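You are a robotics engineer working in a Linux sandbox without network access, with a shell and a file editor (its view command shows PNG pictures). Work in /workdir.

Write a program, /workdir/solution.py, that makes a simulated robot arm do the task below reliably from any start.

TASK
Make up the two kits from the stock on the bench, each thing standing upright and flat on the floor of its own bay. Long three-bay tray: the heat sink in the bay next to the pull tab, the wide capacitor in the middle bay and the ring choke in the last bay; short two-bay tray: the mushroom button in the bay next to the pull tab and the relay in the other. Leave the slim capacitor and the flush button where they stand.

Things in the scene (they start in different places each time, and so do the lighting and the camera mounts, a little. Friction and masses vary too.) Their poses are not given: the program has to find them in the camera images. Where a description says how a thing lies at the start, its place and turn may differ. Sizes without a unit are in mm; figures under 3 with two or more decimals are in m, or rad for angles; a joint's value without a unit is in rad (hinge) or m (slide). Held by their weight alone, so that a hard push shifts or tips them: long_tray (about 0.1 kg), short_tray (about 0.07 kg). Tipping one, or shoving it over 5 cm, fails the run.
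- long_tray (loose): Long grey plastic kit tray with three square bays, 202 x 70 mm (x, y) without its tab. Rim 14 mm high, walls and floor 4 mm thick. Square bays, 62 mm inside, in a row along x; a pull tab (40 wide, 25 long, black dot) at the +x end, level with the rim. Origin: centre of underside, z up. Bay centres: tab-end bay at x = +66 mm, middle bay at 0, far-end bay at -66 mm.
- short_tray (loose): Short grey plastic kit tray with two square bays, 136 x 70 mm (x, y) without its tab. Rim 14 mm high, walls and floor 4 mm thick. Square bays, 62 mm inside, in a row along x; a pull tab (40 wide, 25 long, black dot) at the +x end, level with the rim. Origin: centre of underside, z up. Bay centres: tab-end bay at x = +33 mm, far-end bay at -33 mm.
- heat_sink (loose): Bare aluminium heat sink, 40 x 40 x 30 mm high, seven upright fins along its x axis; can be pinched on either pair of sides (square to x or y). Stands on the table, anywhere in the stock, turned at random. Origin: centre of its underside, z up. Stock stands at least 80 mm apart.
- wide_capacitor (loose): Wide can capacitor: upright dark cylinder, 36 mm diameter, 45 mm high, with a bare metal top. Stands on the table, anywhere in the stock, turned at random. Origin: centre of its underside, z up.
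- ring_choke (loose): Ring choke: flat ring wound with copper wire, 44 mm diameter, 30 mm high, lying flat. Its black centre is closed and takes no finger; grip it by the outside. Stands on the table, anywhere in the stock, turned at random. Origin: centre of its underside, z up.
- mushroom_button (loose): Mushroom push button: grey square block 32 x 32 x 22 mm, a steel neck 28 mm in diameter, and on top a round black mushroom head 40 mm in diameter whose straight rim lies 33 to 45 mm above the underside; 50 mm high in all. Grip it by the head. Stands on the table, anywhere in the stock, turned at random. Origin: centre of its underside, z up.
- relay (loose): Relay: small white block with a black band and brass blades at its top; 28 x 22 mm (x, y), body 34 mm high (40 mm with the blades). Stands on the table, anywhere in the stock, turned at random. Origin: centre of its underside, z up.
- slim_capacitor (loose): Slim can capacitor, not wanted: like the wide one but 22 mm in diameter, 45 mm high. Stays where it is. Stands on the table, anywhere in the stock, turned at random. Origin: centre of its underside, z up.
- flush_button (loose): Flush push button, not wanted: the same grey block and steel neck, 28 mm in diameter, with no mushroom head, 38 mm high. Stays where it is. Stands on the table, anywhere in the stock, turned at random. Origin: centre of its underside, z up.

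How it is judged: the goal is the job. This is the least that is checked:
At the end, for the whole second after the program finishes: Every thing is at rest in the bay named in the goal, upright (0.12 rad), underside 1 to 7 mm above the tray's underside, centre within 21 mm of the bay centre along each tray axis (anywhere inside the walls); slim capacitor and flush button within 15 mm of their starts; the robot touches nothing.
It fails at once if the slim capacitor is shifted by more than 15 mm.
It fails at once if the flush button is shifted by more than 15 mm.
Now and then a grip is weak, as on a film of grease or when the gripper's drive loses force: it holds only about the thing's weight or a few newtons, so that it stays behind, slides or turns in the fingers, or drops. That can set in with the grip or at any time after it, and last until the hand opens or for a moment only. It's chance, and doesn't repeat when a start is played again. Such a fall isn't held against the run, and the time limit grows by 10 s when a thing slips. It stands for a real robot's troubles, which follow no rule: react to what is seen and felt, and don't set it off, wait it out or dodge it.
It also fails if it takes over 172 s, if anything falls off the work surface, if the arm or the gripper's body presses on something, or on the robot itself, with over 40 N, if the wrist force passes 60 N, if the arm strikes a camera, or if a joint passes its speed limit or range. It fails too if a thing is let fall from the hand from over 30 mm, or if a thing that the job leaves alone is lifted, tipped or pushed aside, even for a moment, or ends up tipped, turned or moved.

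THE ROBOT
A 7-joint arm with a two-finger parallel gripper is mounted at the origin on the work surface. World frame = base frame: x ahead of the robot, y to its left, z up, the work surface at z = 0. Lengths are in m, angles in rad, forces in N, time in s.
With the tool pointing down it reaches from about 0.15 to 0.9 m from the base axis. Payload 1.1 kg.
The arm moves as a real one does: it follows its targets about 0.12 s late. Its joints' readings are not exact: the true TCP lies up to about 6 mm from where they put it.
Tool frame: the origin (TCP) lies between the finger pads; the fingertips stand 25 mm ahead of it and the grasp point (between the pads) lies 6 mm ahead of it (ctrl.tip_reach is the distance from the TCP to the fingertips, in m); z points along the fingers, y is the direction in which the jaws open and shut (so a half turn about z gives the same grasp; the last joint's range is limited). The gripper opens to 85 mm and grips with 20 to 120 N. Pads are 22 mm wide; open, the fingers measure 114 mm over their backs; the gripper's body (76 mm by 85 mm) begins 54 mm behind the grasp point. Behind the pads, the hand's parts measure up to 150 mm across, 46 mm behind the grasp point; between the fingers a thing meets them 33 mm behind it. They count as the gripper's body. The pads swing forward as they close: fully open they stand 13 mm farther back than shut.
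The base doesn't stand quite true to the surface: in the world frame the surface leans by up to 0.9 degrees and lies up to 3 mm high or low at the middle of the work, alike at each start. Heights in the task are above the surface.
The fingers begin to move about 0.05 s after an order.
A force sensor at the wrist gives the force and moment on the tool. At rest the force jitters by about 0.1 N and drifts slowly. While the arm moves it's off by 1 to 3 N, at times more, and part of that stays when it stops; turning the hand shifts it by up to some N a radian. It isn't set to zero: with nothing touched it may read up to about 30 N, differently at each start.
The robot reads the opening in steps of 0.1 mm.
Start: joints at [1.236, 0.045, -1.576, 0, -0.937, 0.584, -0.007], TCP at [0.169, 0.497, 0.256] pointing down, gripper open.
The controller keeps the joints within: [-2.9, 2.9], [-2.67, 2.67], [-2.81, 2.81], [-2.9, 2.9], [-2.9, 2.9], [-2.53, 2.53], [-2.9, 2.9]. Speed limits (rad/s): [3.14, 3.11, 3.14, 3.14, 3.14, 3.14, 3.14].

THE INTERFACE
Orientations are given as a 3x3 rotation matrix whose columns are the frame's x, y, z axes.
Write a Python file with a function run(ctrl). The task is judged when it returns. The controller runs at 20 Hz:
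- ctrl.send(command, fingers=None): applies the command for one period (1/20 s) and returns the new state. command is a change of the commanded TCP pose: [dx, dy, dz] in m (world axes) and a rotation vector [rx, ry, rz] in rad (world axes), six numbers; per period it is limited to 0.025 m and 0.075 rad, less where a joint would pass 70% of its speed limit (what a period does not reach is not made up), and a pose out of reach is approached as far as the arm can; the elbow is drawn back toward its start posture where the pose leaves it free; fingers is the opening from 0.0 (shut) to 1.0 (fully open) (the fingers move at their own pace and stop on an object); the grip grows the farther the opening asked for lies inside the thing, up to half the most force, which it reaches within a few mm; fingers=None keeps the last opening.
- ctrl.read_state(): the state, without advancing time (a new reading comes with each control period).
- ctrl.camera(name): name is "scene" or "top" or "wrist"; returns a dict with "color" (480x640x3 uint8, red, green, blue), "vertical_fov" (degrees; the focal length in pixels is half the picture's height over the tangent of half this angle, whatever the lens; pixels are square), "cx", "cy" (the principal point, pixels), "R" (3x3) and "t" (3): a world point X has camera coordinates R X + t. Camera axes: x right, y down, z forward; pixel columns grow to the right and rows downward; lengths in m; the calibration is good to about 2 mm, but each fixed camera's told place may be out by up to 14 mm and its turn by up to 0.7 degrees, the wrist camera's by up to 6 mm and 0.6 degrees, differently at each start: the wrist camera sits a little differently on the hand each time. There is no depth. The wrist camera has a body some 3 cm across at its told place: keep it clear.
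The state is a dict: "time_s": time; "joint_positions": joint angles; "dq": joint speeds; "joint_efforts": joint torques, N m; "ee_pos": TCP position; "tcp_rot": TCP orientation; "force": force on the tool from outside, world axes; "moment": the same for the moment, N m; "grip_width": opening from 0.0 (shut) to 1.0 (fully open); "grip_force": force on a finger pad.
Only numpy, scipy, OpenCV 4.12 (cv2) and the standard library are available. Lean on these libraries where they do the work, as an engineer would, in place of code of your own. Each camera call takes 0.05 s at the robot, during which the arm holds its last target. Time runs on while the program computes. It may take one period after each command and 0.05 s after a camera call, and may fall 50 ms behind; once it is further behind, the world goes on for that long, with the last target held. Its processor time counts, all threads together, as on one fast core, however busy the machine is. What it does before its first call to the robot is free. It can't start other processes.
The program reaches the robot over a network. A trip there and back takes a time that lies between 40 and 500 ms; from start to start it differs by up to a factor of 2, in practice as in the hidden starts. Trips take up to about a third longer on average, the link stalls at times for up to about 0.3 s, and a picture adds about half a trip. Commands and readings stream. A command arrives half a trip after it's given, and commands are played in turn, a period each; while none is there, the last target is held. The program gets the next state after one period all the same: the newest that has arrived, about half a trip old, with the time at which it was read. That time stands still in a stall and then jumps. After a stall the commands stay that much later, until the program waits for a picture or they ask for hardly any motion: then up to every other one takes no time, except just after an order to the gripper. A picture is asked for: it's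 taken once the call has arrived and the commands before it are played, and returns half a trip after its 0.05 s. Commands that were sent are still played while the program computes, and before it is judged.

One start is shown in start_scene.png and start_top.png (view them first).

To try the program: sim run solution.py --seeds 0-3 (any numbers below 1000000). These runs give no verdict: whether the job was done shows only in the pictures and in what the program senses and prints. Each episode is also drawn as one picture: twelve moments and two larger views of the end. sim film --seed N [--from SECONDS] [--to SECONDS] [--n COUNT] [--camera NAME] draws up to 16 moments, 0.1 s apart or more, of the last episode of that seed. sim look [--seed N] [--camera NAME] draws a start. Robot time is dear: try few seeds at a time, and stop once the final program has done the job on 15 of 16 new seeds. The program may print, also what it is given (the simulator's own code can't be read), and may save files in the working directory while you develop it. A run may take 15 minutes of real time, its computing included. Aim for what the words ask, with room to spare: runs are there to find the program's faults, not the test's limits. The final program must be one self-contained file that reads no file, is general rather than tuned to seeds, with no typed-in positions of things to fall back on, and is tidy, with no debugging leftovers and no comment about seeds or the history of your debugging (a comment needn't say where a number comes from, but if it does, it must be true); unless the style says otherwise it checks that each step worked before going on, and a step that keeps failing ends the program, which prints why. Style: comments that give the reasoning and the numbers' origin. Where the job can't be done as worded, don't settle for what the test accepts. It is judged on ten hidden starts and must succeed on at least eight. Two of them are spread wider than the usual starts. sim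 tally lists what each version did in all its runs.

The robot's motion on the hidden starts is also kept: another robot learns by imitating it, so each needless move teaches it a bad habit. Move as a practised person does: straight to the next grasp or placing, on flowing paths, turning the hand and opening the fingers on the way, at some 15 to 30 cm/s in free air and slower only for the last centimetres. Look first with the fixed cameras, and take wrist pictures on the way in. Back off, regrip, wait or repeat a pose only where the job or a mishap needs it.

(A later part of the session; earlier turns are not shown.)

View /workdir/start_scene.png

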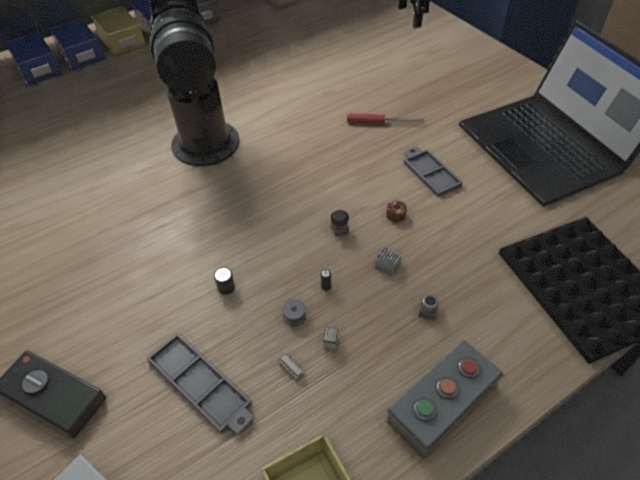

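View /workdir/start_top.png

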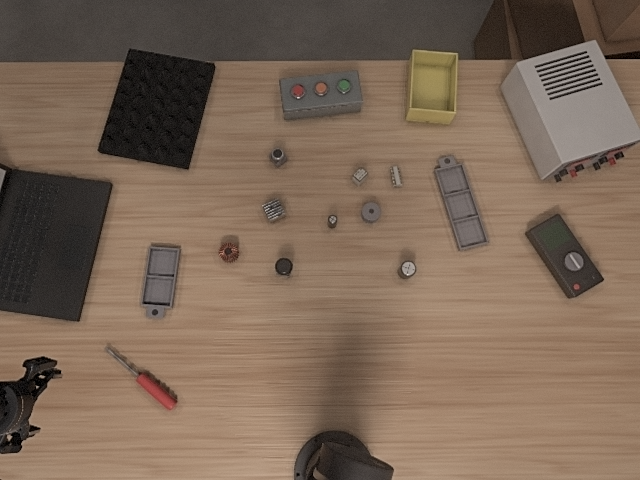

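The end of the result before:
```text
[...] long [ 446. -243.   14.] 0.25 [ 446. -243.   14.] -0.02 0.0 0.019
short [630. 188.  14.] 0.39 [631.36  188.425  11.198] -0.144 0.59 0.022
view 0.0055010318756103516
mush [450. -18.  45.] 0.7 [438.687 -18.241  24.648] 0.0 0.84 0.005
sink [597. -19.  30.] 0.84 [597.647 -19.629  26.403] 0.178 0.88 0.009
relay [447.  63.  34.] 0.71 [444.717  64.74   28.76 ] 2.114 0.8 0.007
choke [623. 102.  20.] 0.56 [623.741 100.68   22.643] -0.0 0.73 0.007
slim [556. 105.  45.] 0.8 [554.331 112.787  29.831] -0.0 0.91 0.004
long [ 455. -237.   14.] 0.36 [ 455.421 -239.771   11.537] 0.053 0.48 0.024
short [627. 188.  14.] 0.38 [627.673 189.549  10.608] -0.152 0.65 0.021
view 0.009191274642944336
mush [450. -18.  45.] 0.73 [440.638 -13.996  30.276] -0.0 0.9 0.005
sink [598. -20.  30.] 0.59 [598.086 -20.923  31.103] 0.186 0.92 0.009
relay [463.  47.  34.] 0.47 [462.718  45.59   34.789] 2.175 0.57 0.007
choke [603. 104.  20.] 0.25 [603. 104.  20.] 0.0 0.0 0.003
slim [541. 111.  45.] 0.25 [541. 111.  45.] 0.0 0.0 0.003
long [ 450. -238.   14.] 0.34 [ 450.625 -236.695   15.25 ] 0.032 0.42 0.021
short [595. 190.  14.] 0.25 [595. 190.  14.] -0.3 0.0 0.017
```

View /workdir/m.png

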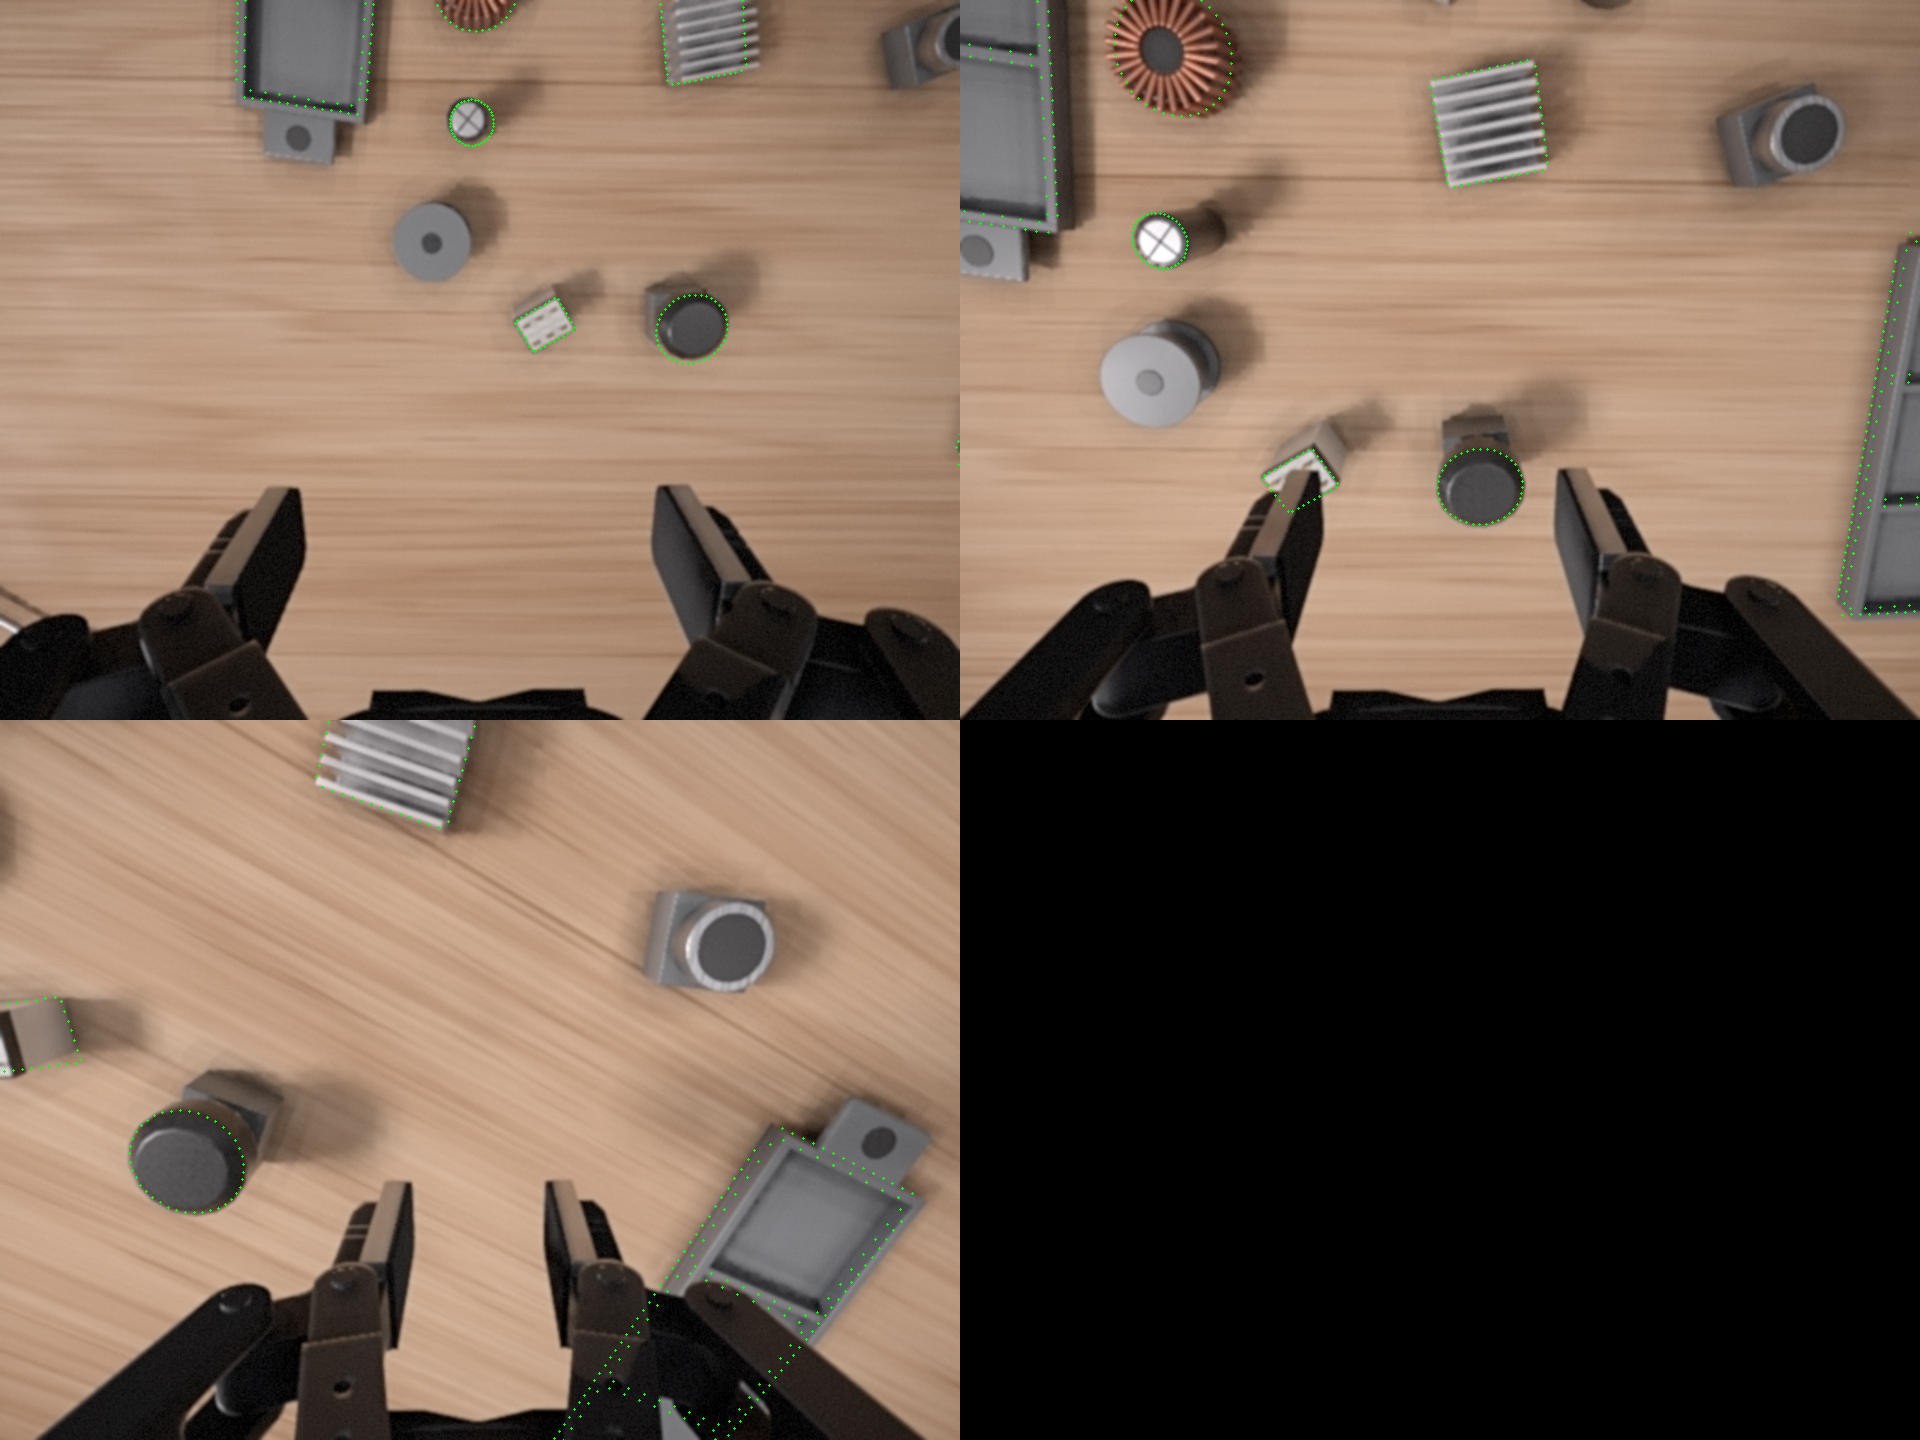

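```bash
cd /workdir; cat > t6.py <<'E'
from common import *; from v1 import *
ims=[]
for i in (7,16,8,0):
    d=L(i);M=calibrate_wrist(d['wrist'],d['s']);v=View(d['wrist'],M);s=d['s']
    im=cv2.resize(v.rgb[...,::-1],None,fx=4,fy=4,interpolation=cv2.INTER_CUBIC)
    for y in(-1,1):
        P=np.array([[.011,y*.05,.012],[.011,y*.0425,.012],[-.011,y*.0425,.012],[-.011,y*.0425,-.025]])
        p=v.project(P@s['tcp_rot'].T+s['ee_pos']);cv2.polylines(im,[np.rint((p+.5)*4).astype('i4')],False,(0,255,0))
    ims.append(np.hstack([im[1180:1740,480:940],im[1180:1740,1620:2080]]))
grid(ims,2)
E
python3 t6.py
```

View /workdir/m.png

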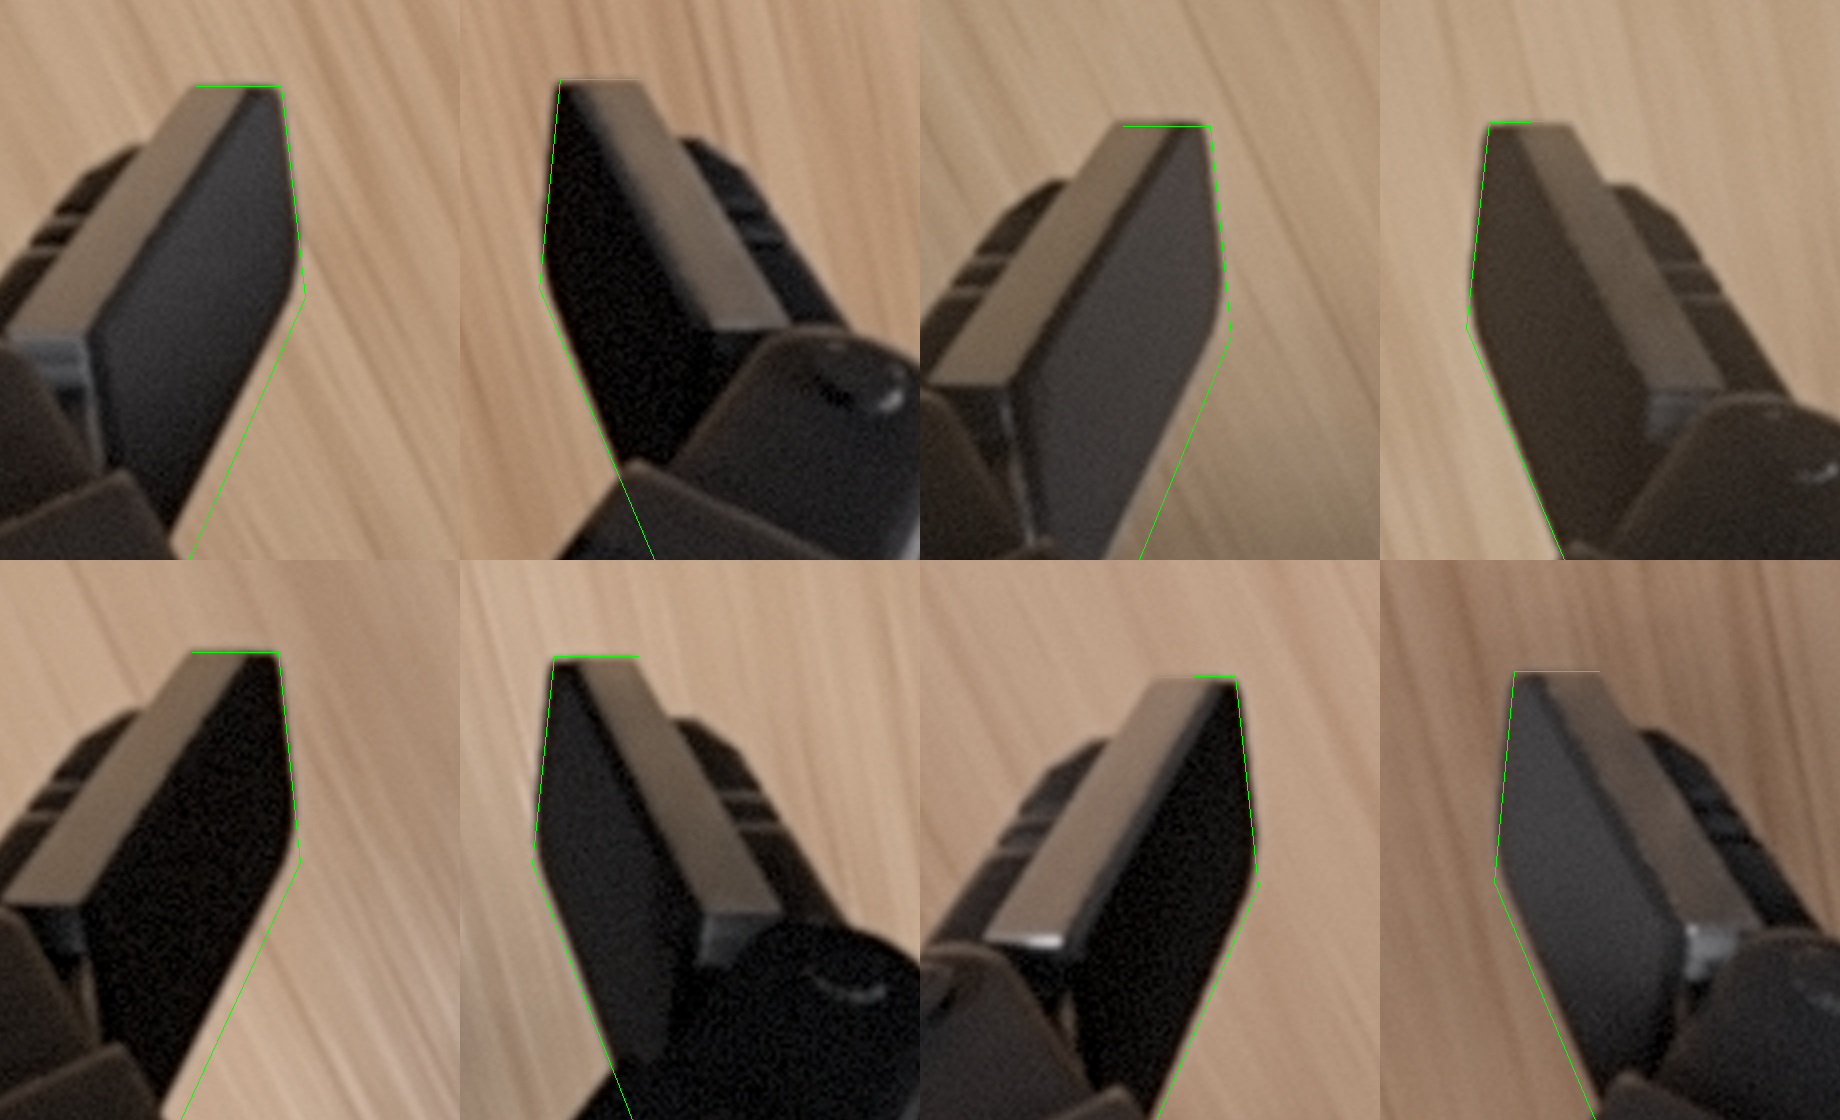

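```bash
cd /workdir; python3 - <<'E'
s=open('src/c_view.py').read()
s=s.replace("""                       (-half, side * gap, tip - 0.006 - 0.018 * u),
""","").replace("[(1, 0, 0), (0, 0, 1), (0, 1, 0)]","[(1, 0, 0), (0, 1, 0)]").replace("[(0, side, 0), (0, side, 0), (-1, 0, 0)]","[(0, side, 0), (-1, 0, 0)]")
s=s.replace("""    best = np.tanh(darkening(told[:, None] + shifts) / 30).sum(axis=0).argmax()
    pixels = told + shifts[best]
""","""    votes = np.tanh(darkening(told[:, None] + shifts) / 30).reshape(2, -1, len(shifts)).sum(axis=1)
    pixels = told + np.repeat(shifts[votes.argmax(axis=1)], len(told) // 2, axis=0)
""").replace("for reach in (6, 3):","for reach in (3, 2):")
s=s.replace("""# ------------------------------------------------------------------ outlines
""","""#SPLIT
# ------------------------------------------------------------------ outlines
""")
open('src/c_view.py','w').write(s.replace("#SPLIT\n",""))
E
cat src/a_head.py src/b_tmp.py src/c_view.py > v1.py; python3 t5.py | head -17
cat > src/d_survey.py <<'E'

# -------------------------------------------------------------------- survey

# The part of the bench that is mapped: its corner, size in cells, and cell size.
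MAP_CORNER, MAP_SHAPE, MAP_STEP = np.array([0.14, -0.6]), (360, 600), 0.002
STOCK_HEIGHT = 0.035  # the stock's tops lie within 15 mm of this plane


def describe(maps, cell):
    """The features of LOOKS for the item centred on a cell of a 2 mm plan."""
    grey, red, light = cv2.split(cv2.getRectSubPix(maps, (41, 41), (cell[1], cell[0])))
    xy = np.mgrid[-20:21, -20:21].reshape(2, -1) * 2.0
    radius = np.hypot(*xy).reshape(41, 41)

    def ring(image, inner, outer):
        return image[(radius >= inner) & (radius < outer)].mean()

    face = (((grey - 0.25) / 0.5).clip(0, 1) * (radius < 30)).ravel()
    area = face.sum() + 3
    small, large = np.linalg.eigvalsh((xy * face) @ xy.T / area + 4 * np.eye(2))
    rough = np.abs(light - blur(light, 1.5))
    return np.array([4 * np.sqrt(area / np.pi), 0.5 * np.log(large / small), ring(red, 8, 20),
                     ring(light, 0, 6), ring(light, 6, 10), ring(light, 10, 15), ring(light, 16, 20),
                     ring(rough, 0, 7), ring(rough, 8, 15),
                     ring(grey, 14, 20) / max(ring(grey, 0, 12), 0.2)])


def misfit(name, features):
    """Negative log likelihood, heavy-tailed so that glare on one feature does not decide."""
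    return min((3 * np.log1p(((features - mean) / spread) ** 2 / 5) + np.log(spread)).sum()
               for mean, spread in np.array(LOOKS[name]))


def solid_mask(maps):
    """Cells of a plan that are too grey, red or dark to be bench or shadow."""
    grey, red, light = cv2.split(blur(maps, 0.8))
    mask = ((grey > 0.42) | (red > 0.14) | (light < -0.65)).astype(np.uint8)
    return ndimage.binary_fill_holes(cv2.morphologyEx(mask, cv2.MORPH_CLOSE, disc(3))).astype(np.uint8)


def small_items(view):
    """(centre, features) of everything of the stock's size that stands free on the bench."""
    maps = view.plan(view.maps, MAP_CORNER, STOCK_HEIGHT, MAP_SHAPE, MAP_STEP)
    solid = solid_mask(maps)
    large = cv2.morphologyEx(solid, cv2.MORPH_OPEN, disc(29))  # 58 mm: wider than any stock
    distance = cv2.distanceTransform(1 - large, cv2.DIST_L2, 3)
    maps[(distance < 3) | ((distance < 10) & (solid > 0))] = 0
    grey, red, light = cv2.split(blur(maps, 0.8))
    rough = blur(np.abs(maps[..., 2] - blur(maps[..., 2], 1.5)), 1)
    unlike = grey.clip(0, 1) + (4 * red).clip(0, 1) + (-light - 0.3).clip(0, 0.4) + (3 * rough).clip(0, 0.4)
    response = blur(unlike, 4.5) - blur(unlike, 12)
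    peaks = (response == ndimage.maximum_filter(response, 31)) & (response > 0.12) & (distance > 10)
    face = (grey - 0.3).clip(0, 0.4) + 3 * (red - 0.1).clip(0, 0.15) + 0.1 * (unlike - 0.3).clip(0, 1)
    around = (disc(45) - np.pad(disc(35), 5)) > 0  # 34 to 44 mm out, where the bench should show
    items = []
    for cell in np.argwhere(peaks).astype(float):
        for _ in range(3):
            patch = cv2.getRectSubPix(face, (29, 29), (cell[1], cell[0])) * disc(29)
            cell += np.array(ndimage.center_of_mass(patch + 1e-4)) - 14
        crowded = np.percentile(cv2.getRectSubPix(unlike, (45, 45), (cell[1], cell[0]))[around], 80)
        if crowded < 0.6:
            items.append((np.r_[MAP_CORNER + cell * MAP_STEP, STOCK_HEIGHT], describe(maps, cell)))
    return items


def find_stock(view):
    """Name the items all together: there is exactly one of each kind."""
    items = small_items(view)
    if len(items) < len(KINDS):
        raise Failure(f"only {len(items)} items are to be seen in the stock")
    cost = np.array([[misfit(name, features) for _, features in items] for name in KINDS])
    stock = {}
    for name, j in zip(KINDS, linear_sum_assignment(cost)[1]):
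        kind = KINDS[name]
        centre, yaw = view.slide(items[j][0], kind.face), 0.0
        if kind.period:
            match = search(view, kind.outline, centre, 0.005, np.arange(0, kind.period, 0.1))
            centre, yaw = match.centre, match.yaw
        stock[name] = Thing(name, kind, centre[:2], yaw)
    return stock


def find_trays(view):
    """Fit each tray's outline, tab included, to every large patch of about its size."""
    maps = view.plan(view.maps, MAP_CORNER, RIM, MAP_SHAPE, MAP_STEP)
    large = cv2.morphologyEx(solid_mask(maps), cv2.MORPH_OPEN, disc(29))
    patches = [cv2.minAreaRect(c) for c in cv2.findContours(large, cv2.RETR_EXTERNAL, cv2.CHAIN_APPROX_NONE)[0]]
    trays = {}
    for name, bays in TRAY_BAYS.items():
        outline, matches = tray_outline(bays), []
        for (column, row), (a, b), angle in patches:
            length, width = max(a, b) * MAP_STEP, min(a, b) * MAP_STEP
            if -0.02 < length - bays * BAY_PITCH < 0.06 and width < 0.11:
                centre = np.r_[MAP_CORNER + np.array([row, column]) * MAP_STEP, RIM]
                yaw = np.radians((90 if a > b else 0) - angle)
                yaws = [yaw + end + d for end in (0, np.pi) for d in np.linspace(-0.12, 0.12, 9)]
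                matches.append(search(view, outline, centre, 0.024, yaws, step=MAP_STEP))
        best = max(matches, key=lambda m: m.score, default=None)
        if best is None or best.score < 0.35:
            raise Failure(f"the {name} is not to be seen")
        best = refine(view, outline, best, z_spread=1e-4)
        trays[name] = Tray(name, bays, best.centre[:2], best.yaw)
    return trays

E
cat > src/b_things.py <<'E'
E
python3 - <<'E'
s=open('/workdir/src/c_view.py').read()
i=s.index('# ------------------------------------------------------------------ outlines')
j=s.index('def placed(')
shapes=s[i:j]
s=s[:i]+'# ----------------------------------------------------------- fitting outlines\n\n'+s[j:]
open('/workdir/src/c_view.py','w').write(s)
open('/workdir/src/b_things.py','w').write('\n'+shapes+'''# ----------------------------------------------------- the gripper and the job

MAX_OPENING, PAD_WIDTH = 0.085, 0.022
FINGER = 0.0145  # thickness: the fingers measure 114 mm over their backs at 85 mm
BAY_PITCH, BAY_SIZE, TRAY_WIDTH, RIM, FLOOR = 0.066, 0.062, 0.070, 0.014, 0.004
TRAY_BAYS = {"long tray": 3, "short tray": 2}
# Where each thing goes: the tray, and the bay counted from the pull tab.
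KITS = {"heat sink": ("long tray", 0), "wide capacitor": ("long tray", 1), "ring choke": ("long tray", 2),
        "mushroom button": ("short tray", 0), "relay": ("short tray", 1)}


def tip_reach(opening):
    """How far the fingertips stand ahead of the TCP: 25 mm shut, 13 mm less fully open.

    In between, the pads are taken to swing on an arc of 57 mm radius.
    """
    def rise(w):
        return np.sqrt(0.057 ** 2 - (w / 2 - 0.005) ** 2)
    return 0.025 - 0.013 * (rise(0) - rise(opening)) / (rise(0) - rise(MAX_OPENING))


def tray_outline(bays):
    length = bays * BAY_PITCH + 0.004
    body = rectangle(length, TRAY_WIDTH, pitch=0.006)
    body[(body[:, 2] > 0) & (np.abs(body[:, 1]) < 0.022), 4] = -1
    tab = rectangle(0.025, 0.040, x=length / 2 + 0.0125, pitch=0.004)
    insides = [rectangle(BAY_SIZE, BAY_SIZE, x=BAY_PITCH * (i - (bays - 1) / 2), outer=0, pitch=0.008)
               for i in range(bays)]
    return np.vstack([body[body[:, 4] > 0], tab[tab[:, 2] >= 0], *insides])


@dataclass
class Kind:
    size: tuple  # length and width, or the diameter twice
    height: float
    face: float  # height of the outline that is looked for
    period: float = 0.0  # turn after which it looks the same; 0 for a round thing
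    grip: float = 0.0  # height of the fingertips above its underside when it is held
    copper: bool = False

    @property
    def outline(self):
        return rectangle(*self.size) if self.period else circle(self.size[0] / 2)

    @property
    def radius(self):
        return (np.hypot(*self.size) if self.period else self.size[0]) / 2


# The fingertips stay at least 13 mm up, which puts them above a tray's rim at
# the placing, and on the mushroom button above its block.  The spool and the
# terminal strip are not in the task's list; their sizes are read off pictures.
KINDS = {
    "heat sink": Kind((0.040, 0.040), 0.030, 0.030, np.pi / 2, grip=0.013),
    "wide capacitor": Kind((0.036, 0.036), 0.045, 0.045, grip=0.018),
    "ring choke": Kind((0.044, 0.044), 0.030, 0.020, grip=0.013, copper=True),
    "mushroom button": Kind((0.040, 0.040), 0.050, 0.045, grip=0.028),
    "relay": Kind((0.028, 0.022), 0.040, 0.034, np.pi, grip=0.014),
    "slim capacitor": Kind((0.022, 0.022), 0.045, 0.045),
    "flush button": Kind((0.045, 0.045), 0.038, 0.038),  # over the block's corners
    "spool": Kind((0.046, 0.046), 0.035, 0.030),
    "terminal strip": Kind((0.052, 0.052), 0.030, 0.020),
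}

#LOOKS

@dataclass
class Thing:
    name: str
    kind: Kind
    xy: np.ndarray
    yaw: float


@dataclass
class Tray:
    name: str
    bays: int
    xy: np.ndarray
    yaw: float

    def bay(self, index):
        return self.xy + turn(self.yaw)[:2, 0] * BAY_PITCH * ((self.bays - 1) / 2 - index)

''')
E
cat > train.py <<'E'
from common import *
exec(''.join(open('src/'+f).read() for f in ('a_head.py','b_things.py','c_view.py','d_survey.py')))
import time,glob
N=len(glob.glob('looks/top_*'))
A=[];ty=[]
for i in range(N):
    t=time.time();v=View(top(i));it=small_items(v)
    try: tr=find_trays(v);ty.append([np.r_[a.xy,wrap(a.yaw-k*np.pi)] for k,a in enumerate(tr.values())])
    except Failure as e: print(i,e)
    A.append([(c,f,cv2.getRectSubPix(v.rgb,(32,32),tuple(v.project(c)))[...,::-1]) for c,f in it])
print('t',time.time()-t,np.bincount([len(a) for a in A]));ty=np.array(ty);print(ty.min(0),ty.max(0))
names=['flush button','mushroom button','ring choke','spool','heat sink','wide capacitor','relay','slim capacitor','terminal strip','relay']
mu,sd=pickle.load(open('mu.pkl','rb'));mu=np.c_[mu[:,[0,1,2,3,5,4,6,7,8]],np.zeros(10)];sd=np.c_[sd[:,[0,1,2,3,5,4,6,7,8]],np.ones(10)*9]
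for it in range(5):
    G=[[] for _ in names];marg=[]
    for i,s in enumerate(A):
        if len(s)<9: print('few',i);continue
        X=np.array([a[1] for a in s]);z=(X[None]-mu[:,None])/sd[:,None]
        C=(3*np.log1p(z*z/5)).sum(2)+np.log(sd).sum(1)[:,None]
        C9=C[:9].copy();C9[6]=np.minimum(C[6],C[9])
        r,c=linear_sum_assignment(C9);tot=C9[r,c].sum();mm=[]
        for k,j in zip(r,c):
            G[9 if k==6 and C[9,j]<C[6,j] else k].append((C9[k,j],i,s[j]))
            D=C9.copy();D[k,j]=99;a,b=linear_sum_assignment(D);mm.append(D[a,b].sum()-tot)
        marg.append((round(float(min(mm)),1),i,names[np.argmin(mm)],len(s)))
    mu=np.array([np.median([a[2][1] for a in g],0) for g in G]);sd=np.array([np.std([a[2][1] for a in g],0) for g in G])
    sd=np.maximum(sd,[2,.08,.02,.08,.08,.08,.08,.02,.02,.06])
print(sorted(marg)[:12])
f=lambda v:'('+', '.join(('%.0f'%x if k==0 else '%.2f'%x).replace('-0.00','0.00') for k,x in enumerate(v))+')'
out=f'''# How each kind looks from above: the median and the spread of ten features,
# measured on overhead pictures of {N} practice starts.  They are the diameter
# (mm) and log elongation of the grey face; redness; brightness in four rings;
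# roughness in two rings; and the greyness of the edge over that of the middle.
# The relay's top shows either white or black, so it has two entries.
LOOKS = {{
'''
for n in dict.fromkeys(names):
    out+=f'    "{n}": [\n'+''.join(f'        [{f(mu[k])},\n         {f(sd[k])}],\n' for k in range(10) if names[k]==n)[:-2]+'],\n'
open('src/looks.txt','w').write(out+'}\n');print(out)
ims=[]
for g in G:
    g=sorted(g,key=lambda a:-a[0])[:24];print([round(a[0]) for a in g[:5]])
    for a in g:
        im=cv2.resize(a[2][2],(80,80));cv2.putText(im,str(a[1]),(0,10),0,.4,(0,255,0));ims.append(im)
grid(ims,24)
E
python3 train.py
```

View /workdir/m.png

```text
0 [  85.618    1.344 -113.879] [-0.059 -0.025 -0.369] 0.04
1 [  84.8      6.841 -114.703] [-0.057 -0.081 -0.246] 0.026
2 [  87.055    1.942 -116.401] [-0.053  0.06   0.266] 0.022
3 [  82.035    2.709 -113.215] [-0.047 -0.021 -0.144] 0.027
4 [  81.746    2.952 -120.394] [ 0.004 -0.041 -0.361] 0.021
5 [  78.595    1.514 -118.433] [0.02  0.04  0.184] 0.027
6 [  82.592    1.242 -111.5  ] [-0.055 -0.014 -0.235] 0.022
7 [  82.626    4.445 -114.313] [-0.046 -0.055 -0.248] 0.028
8 [  83.921    4.733 -114.379] [-0.056  0.018  0.31 ] 0.021
9 [  82.555    0.609 -114.465] [-0.044  0.039  0.005] 0.028
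10 [  86.024    6.583 -118.303] [-0.045 -0.081 -0.248] 0.021
11 [  87.334    1.218 -117.467] [-0.054  0.059  0.131] 0.03
12 [  80.442    3.272 -112.137] [-0.034 -0.011  0.016] 0.022
13 [  82.639   -0.085 -113.289] [-0.042  0.068  0.121] 0.028
14 [  85.101    1.584 -114.708] [-0.051  0.004 -0.064] 0.021
15 [  81.532    8.109 -112.223] [-0.048 -0.065 -0.042] 0.031
16 [  85.576    3.79  -112.608] [-0.063  0.008  0.096] 0.024
41 the short tray is not to be seen
t 0.11217832565307617 [ 0  0  0  0  0  0  0  0  0  0  3  9 16 27 18 19 17  8  7 10  4  1  1]
[[ 0.382 -0.404 -0.347]
 [ 0.384 -0.407 -0.367]] [[0.666 0.42  0.328]
 [0.695 0.412 0.281]]
[(0.0, 75, 'ring choke', 17), (0.3, 108, 'ring choke', 15), (0.5, 47, 'ring choke', 16), (0.5, 103, 'ring choke', 15), (0.6, 102, 'relay', 20), (0.7, 38, 'relay', 17), (0.7, 104, 'relay', 19), (0.9, 22, 'ring choke', 14), (0.9, 42, 'relay', 12), (1.0, 2, 'ring choke', 13), (1.0, 134, 'slim capacitor', 19), (1.1, 41, 'relay', 15)]
# How each kind looks from above: the median and the spread of ten features,
# measured on overhead pictures of 140 practice starts.  They are the diameter
# (mm) and log elongation of the grey face; redness; brightness in four rings;
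# roughness in two rings; and the greyness of the edge over that of the middle.
# The relay's top shows either white or black, so it has two entries.
LOOKS = {
    "flush button": [
        [(27, 0.09, -0.06, -0.66, -0.46, -0.38, -0.36, 0.11, 0.14, 0.51),
         (4, 0.08, 0.02, 0.16, 0.14, 0.12, 0.08, 0.03, 0.03, 0.08)]],
    "mushroom button": [
        [(26, 0.11, -0.03, -0.63, -0.62, -0.73, -0.94, 0.02, 0.07, -0.03),
         (5, 0.13, 0.02, 0.14, 0.15, 0.13, 0.17, 0.02, 0.02, 0.17)]],
    "ring choke": [
        [(4, 0.00, 0.18, -0.65, -0.52, -0.44, -0.53, 0.10, 0.09, -2.76),
         (2, 0.14, 0.05, 0.18, 0.13, 0.09, 0.10, 0.03, 0.02, 0.67)]],
    "spool": [
        [(41, 0.08, -0.12, -0.57, -0.26, -0.15, -0.18, 0.12, 0.03, 0.93),
         (3, 0.08, 0.02, 0.13, 0.08, 0.08, 0.08, 0.03, 0.02, 0.06)]],
    "heat sink": [
        [(40, 0.06, -0.11, -0.26, -0.24, -0.24, -0.23, 0.10, 0.10, 0.83),
         (3, 0.08, 0.02, 0.15, 0.14, 0.13, 0.12, 0.04, 0.04, 0.06)]],
    "wide capacitor": [
        [(30, 0.06, -0.07, 0.10, 0.18, 0.10, -0.47, 0.06, 0.12, 0.29),
         (2, 0.08, 0.02, 0.14, 0.14, 0.12, 0.08, 0.02, 0.02, 0.06)]],
    "relay": [
        [(23, 0.23, -0.05, 0.18, 0.15, -0.02, -0.19, 0.04, 0.09, 0.27),
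         (2, 0.11, 0.02, 0.08, 0.08, 0.08, 0.08, 0.02, 0.02, 0.07)],
        [(10, 0.37, -0.01, -0.77, -0.73, -0.57, -0.25, 0.07, 0.13, 0.19),
         (3, 0.26, 0.02, 0.13, 0.16, 0.13, 0.08, 0.04, 0.03, 0.18)]],
    "slim capacitor": [
        [(15, 0.17, 0.00, 0.06, -0.28, -0.37, -0.16, 0.17, 0.12, -0.04),
         (2, 0.16, 0.02, 0.19, 0.14, 0.08, 0.08, 0.03, 0.02, 0.15)]],
    "terminal strip": [
        [(23, 1.16, -0.04, 0.24, 0.02, -0.12, -0.09, 0.09, 0.09, 0.37),
         (2, 0.08, 0.02, 0.08, 0.08, 0.08, 0.08, 0.02, 0.02, 0.07)]],

[-9, -9, -12, -14, -14]
[-7, -8, -11, -11, -12]
[-8, -10, -10, -11, -11]
[-10, -15, -15, -16, -16]
[-9, -9, -10, -11, -11]
[-10, -12, -13, -13, -15]
[-17, -20, -20, -20, -21]
[-9, -9, -9, -10, -10]
[-17, -17, -17, -17, -18]
[-7, -9, -11, -12, -12]
```

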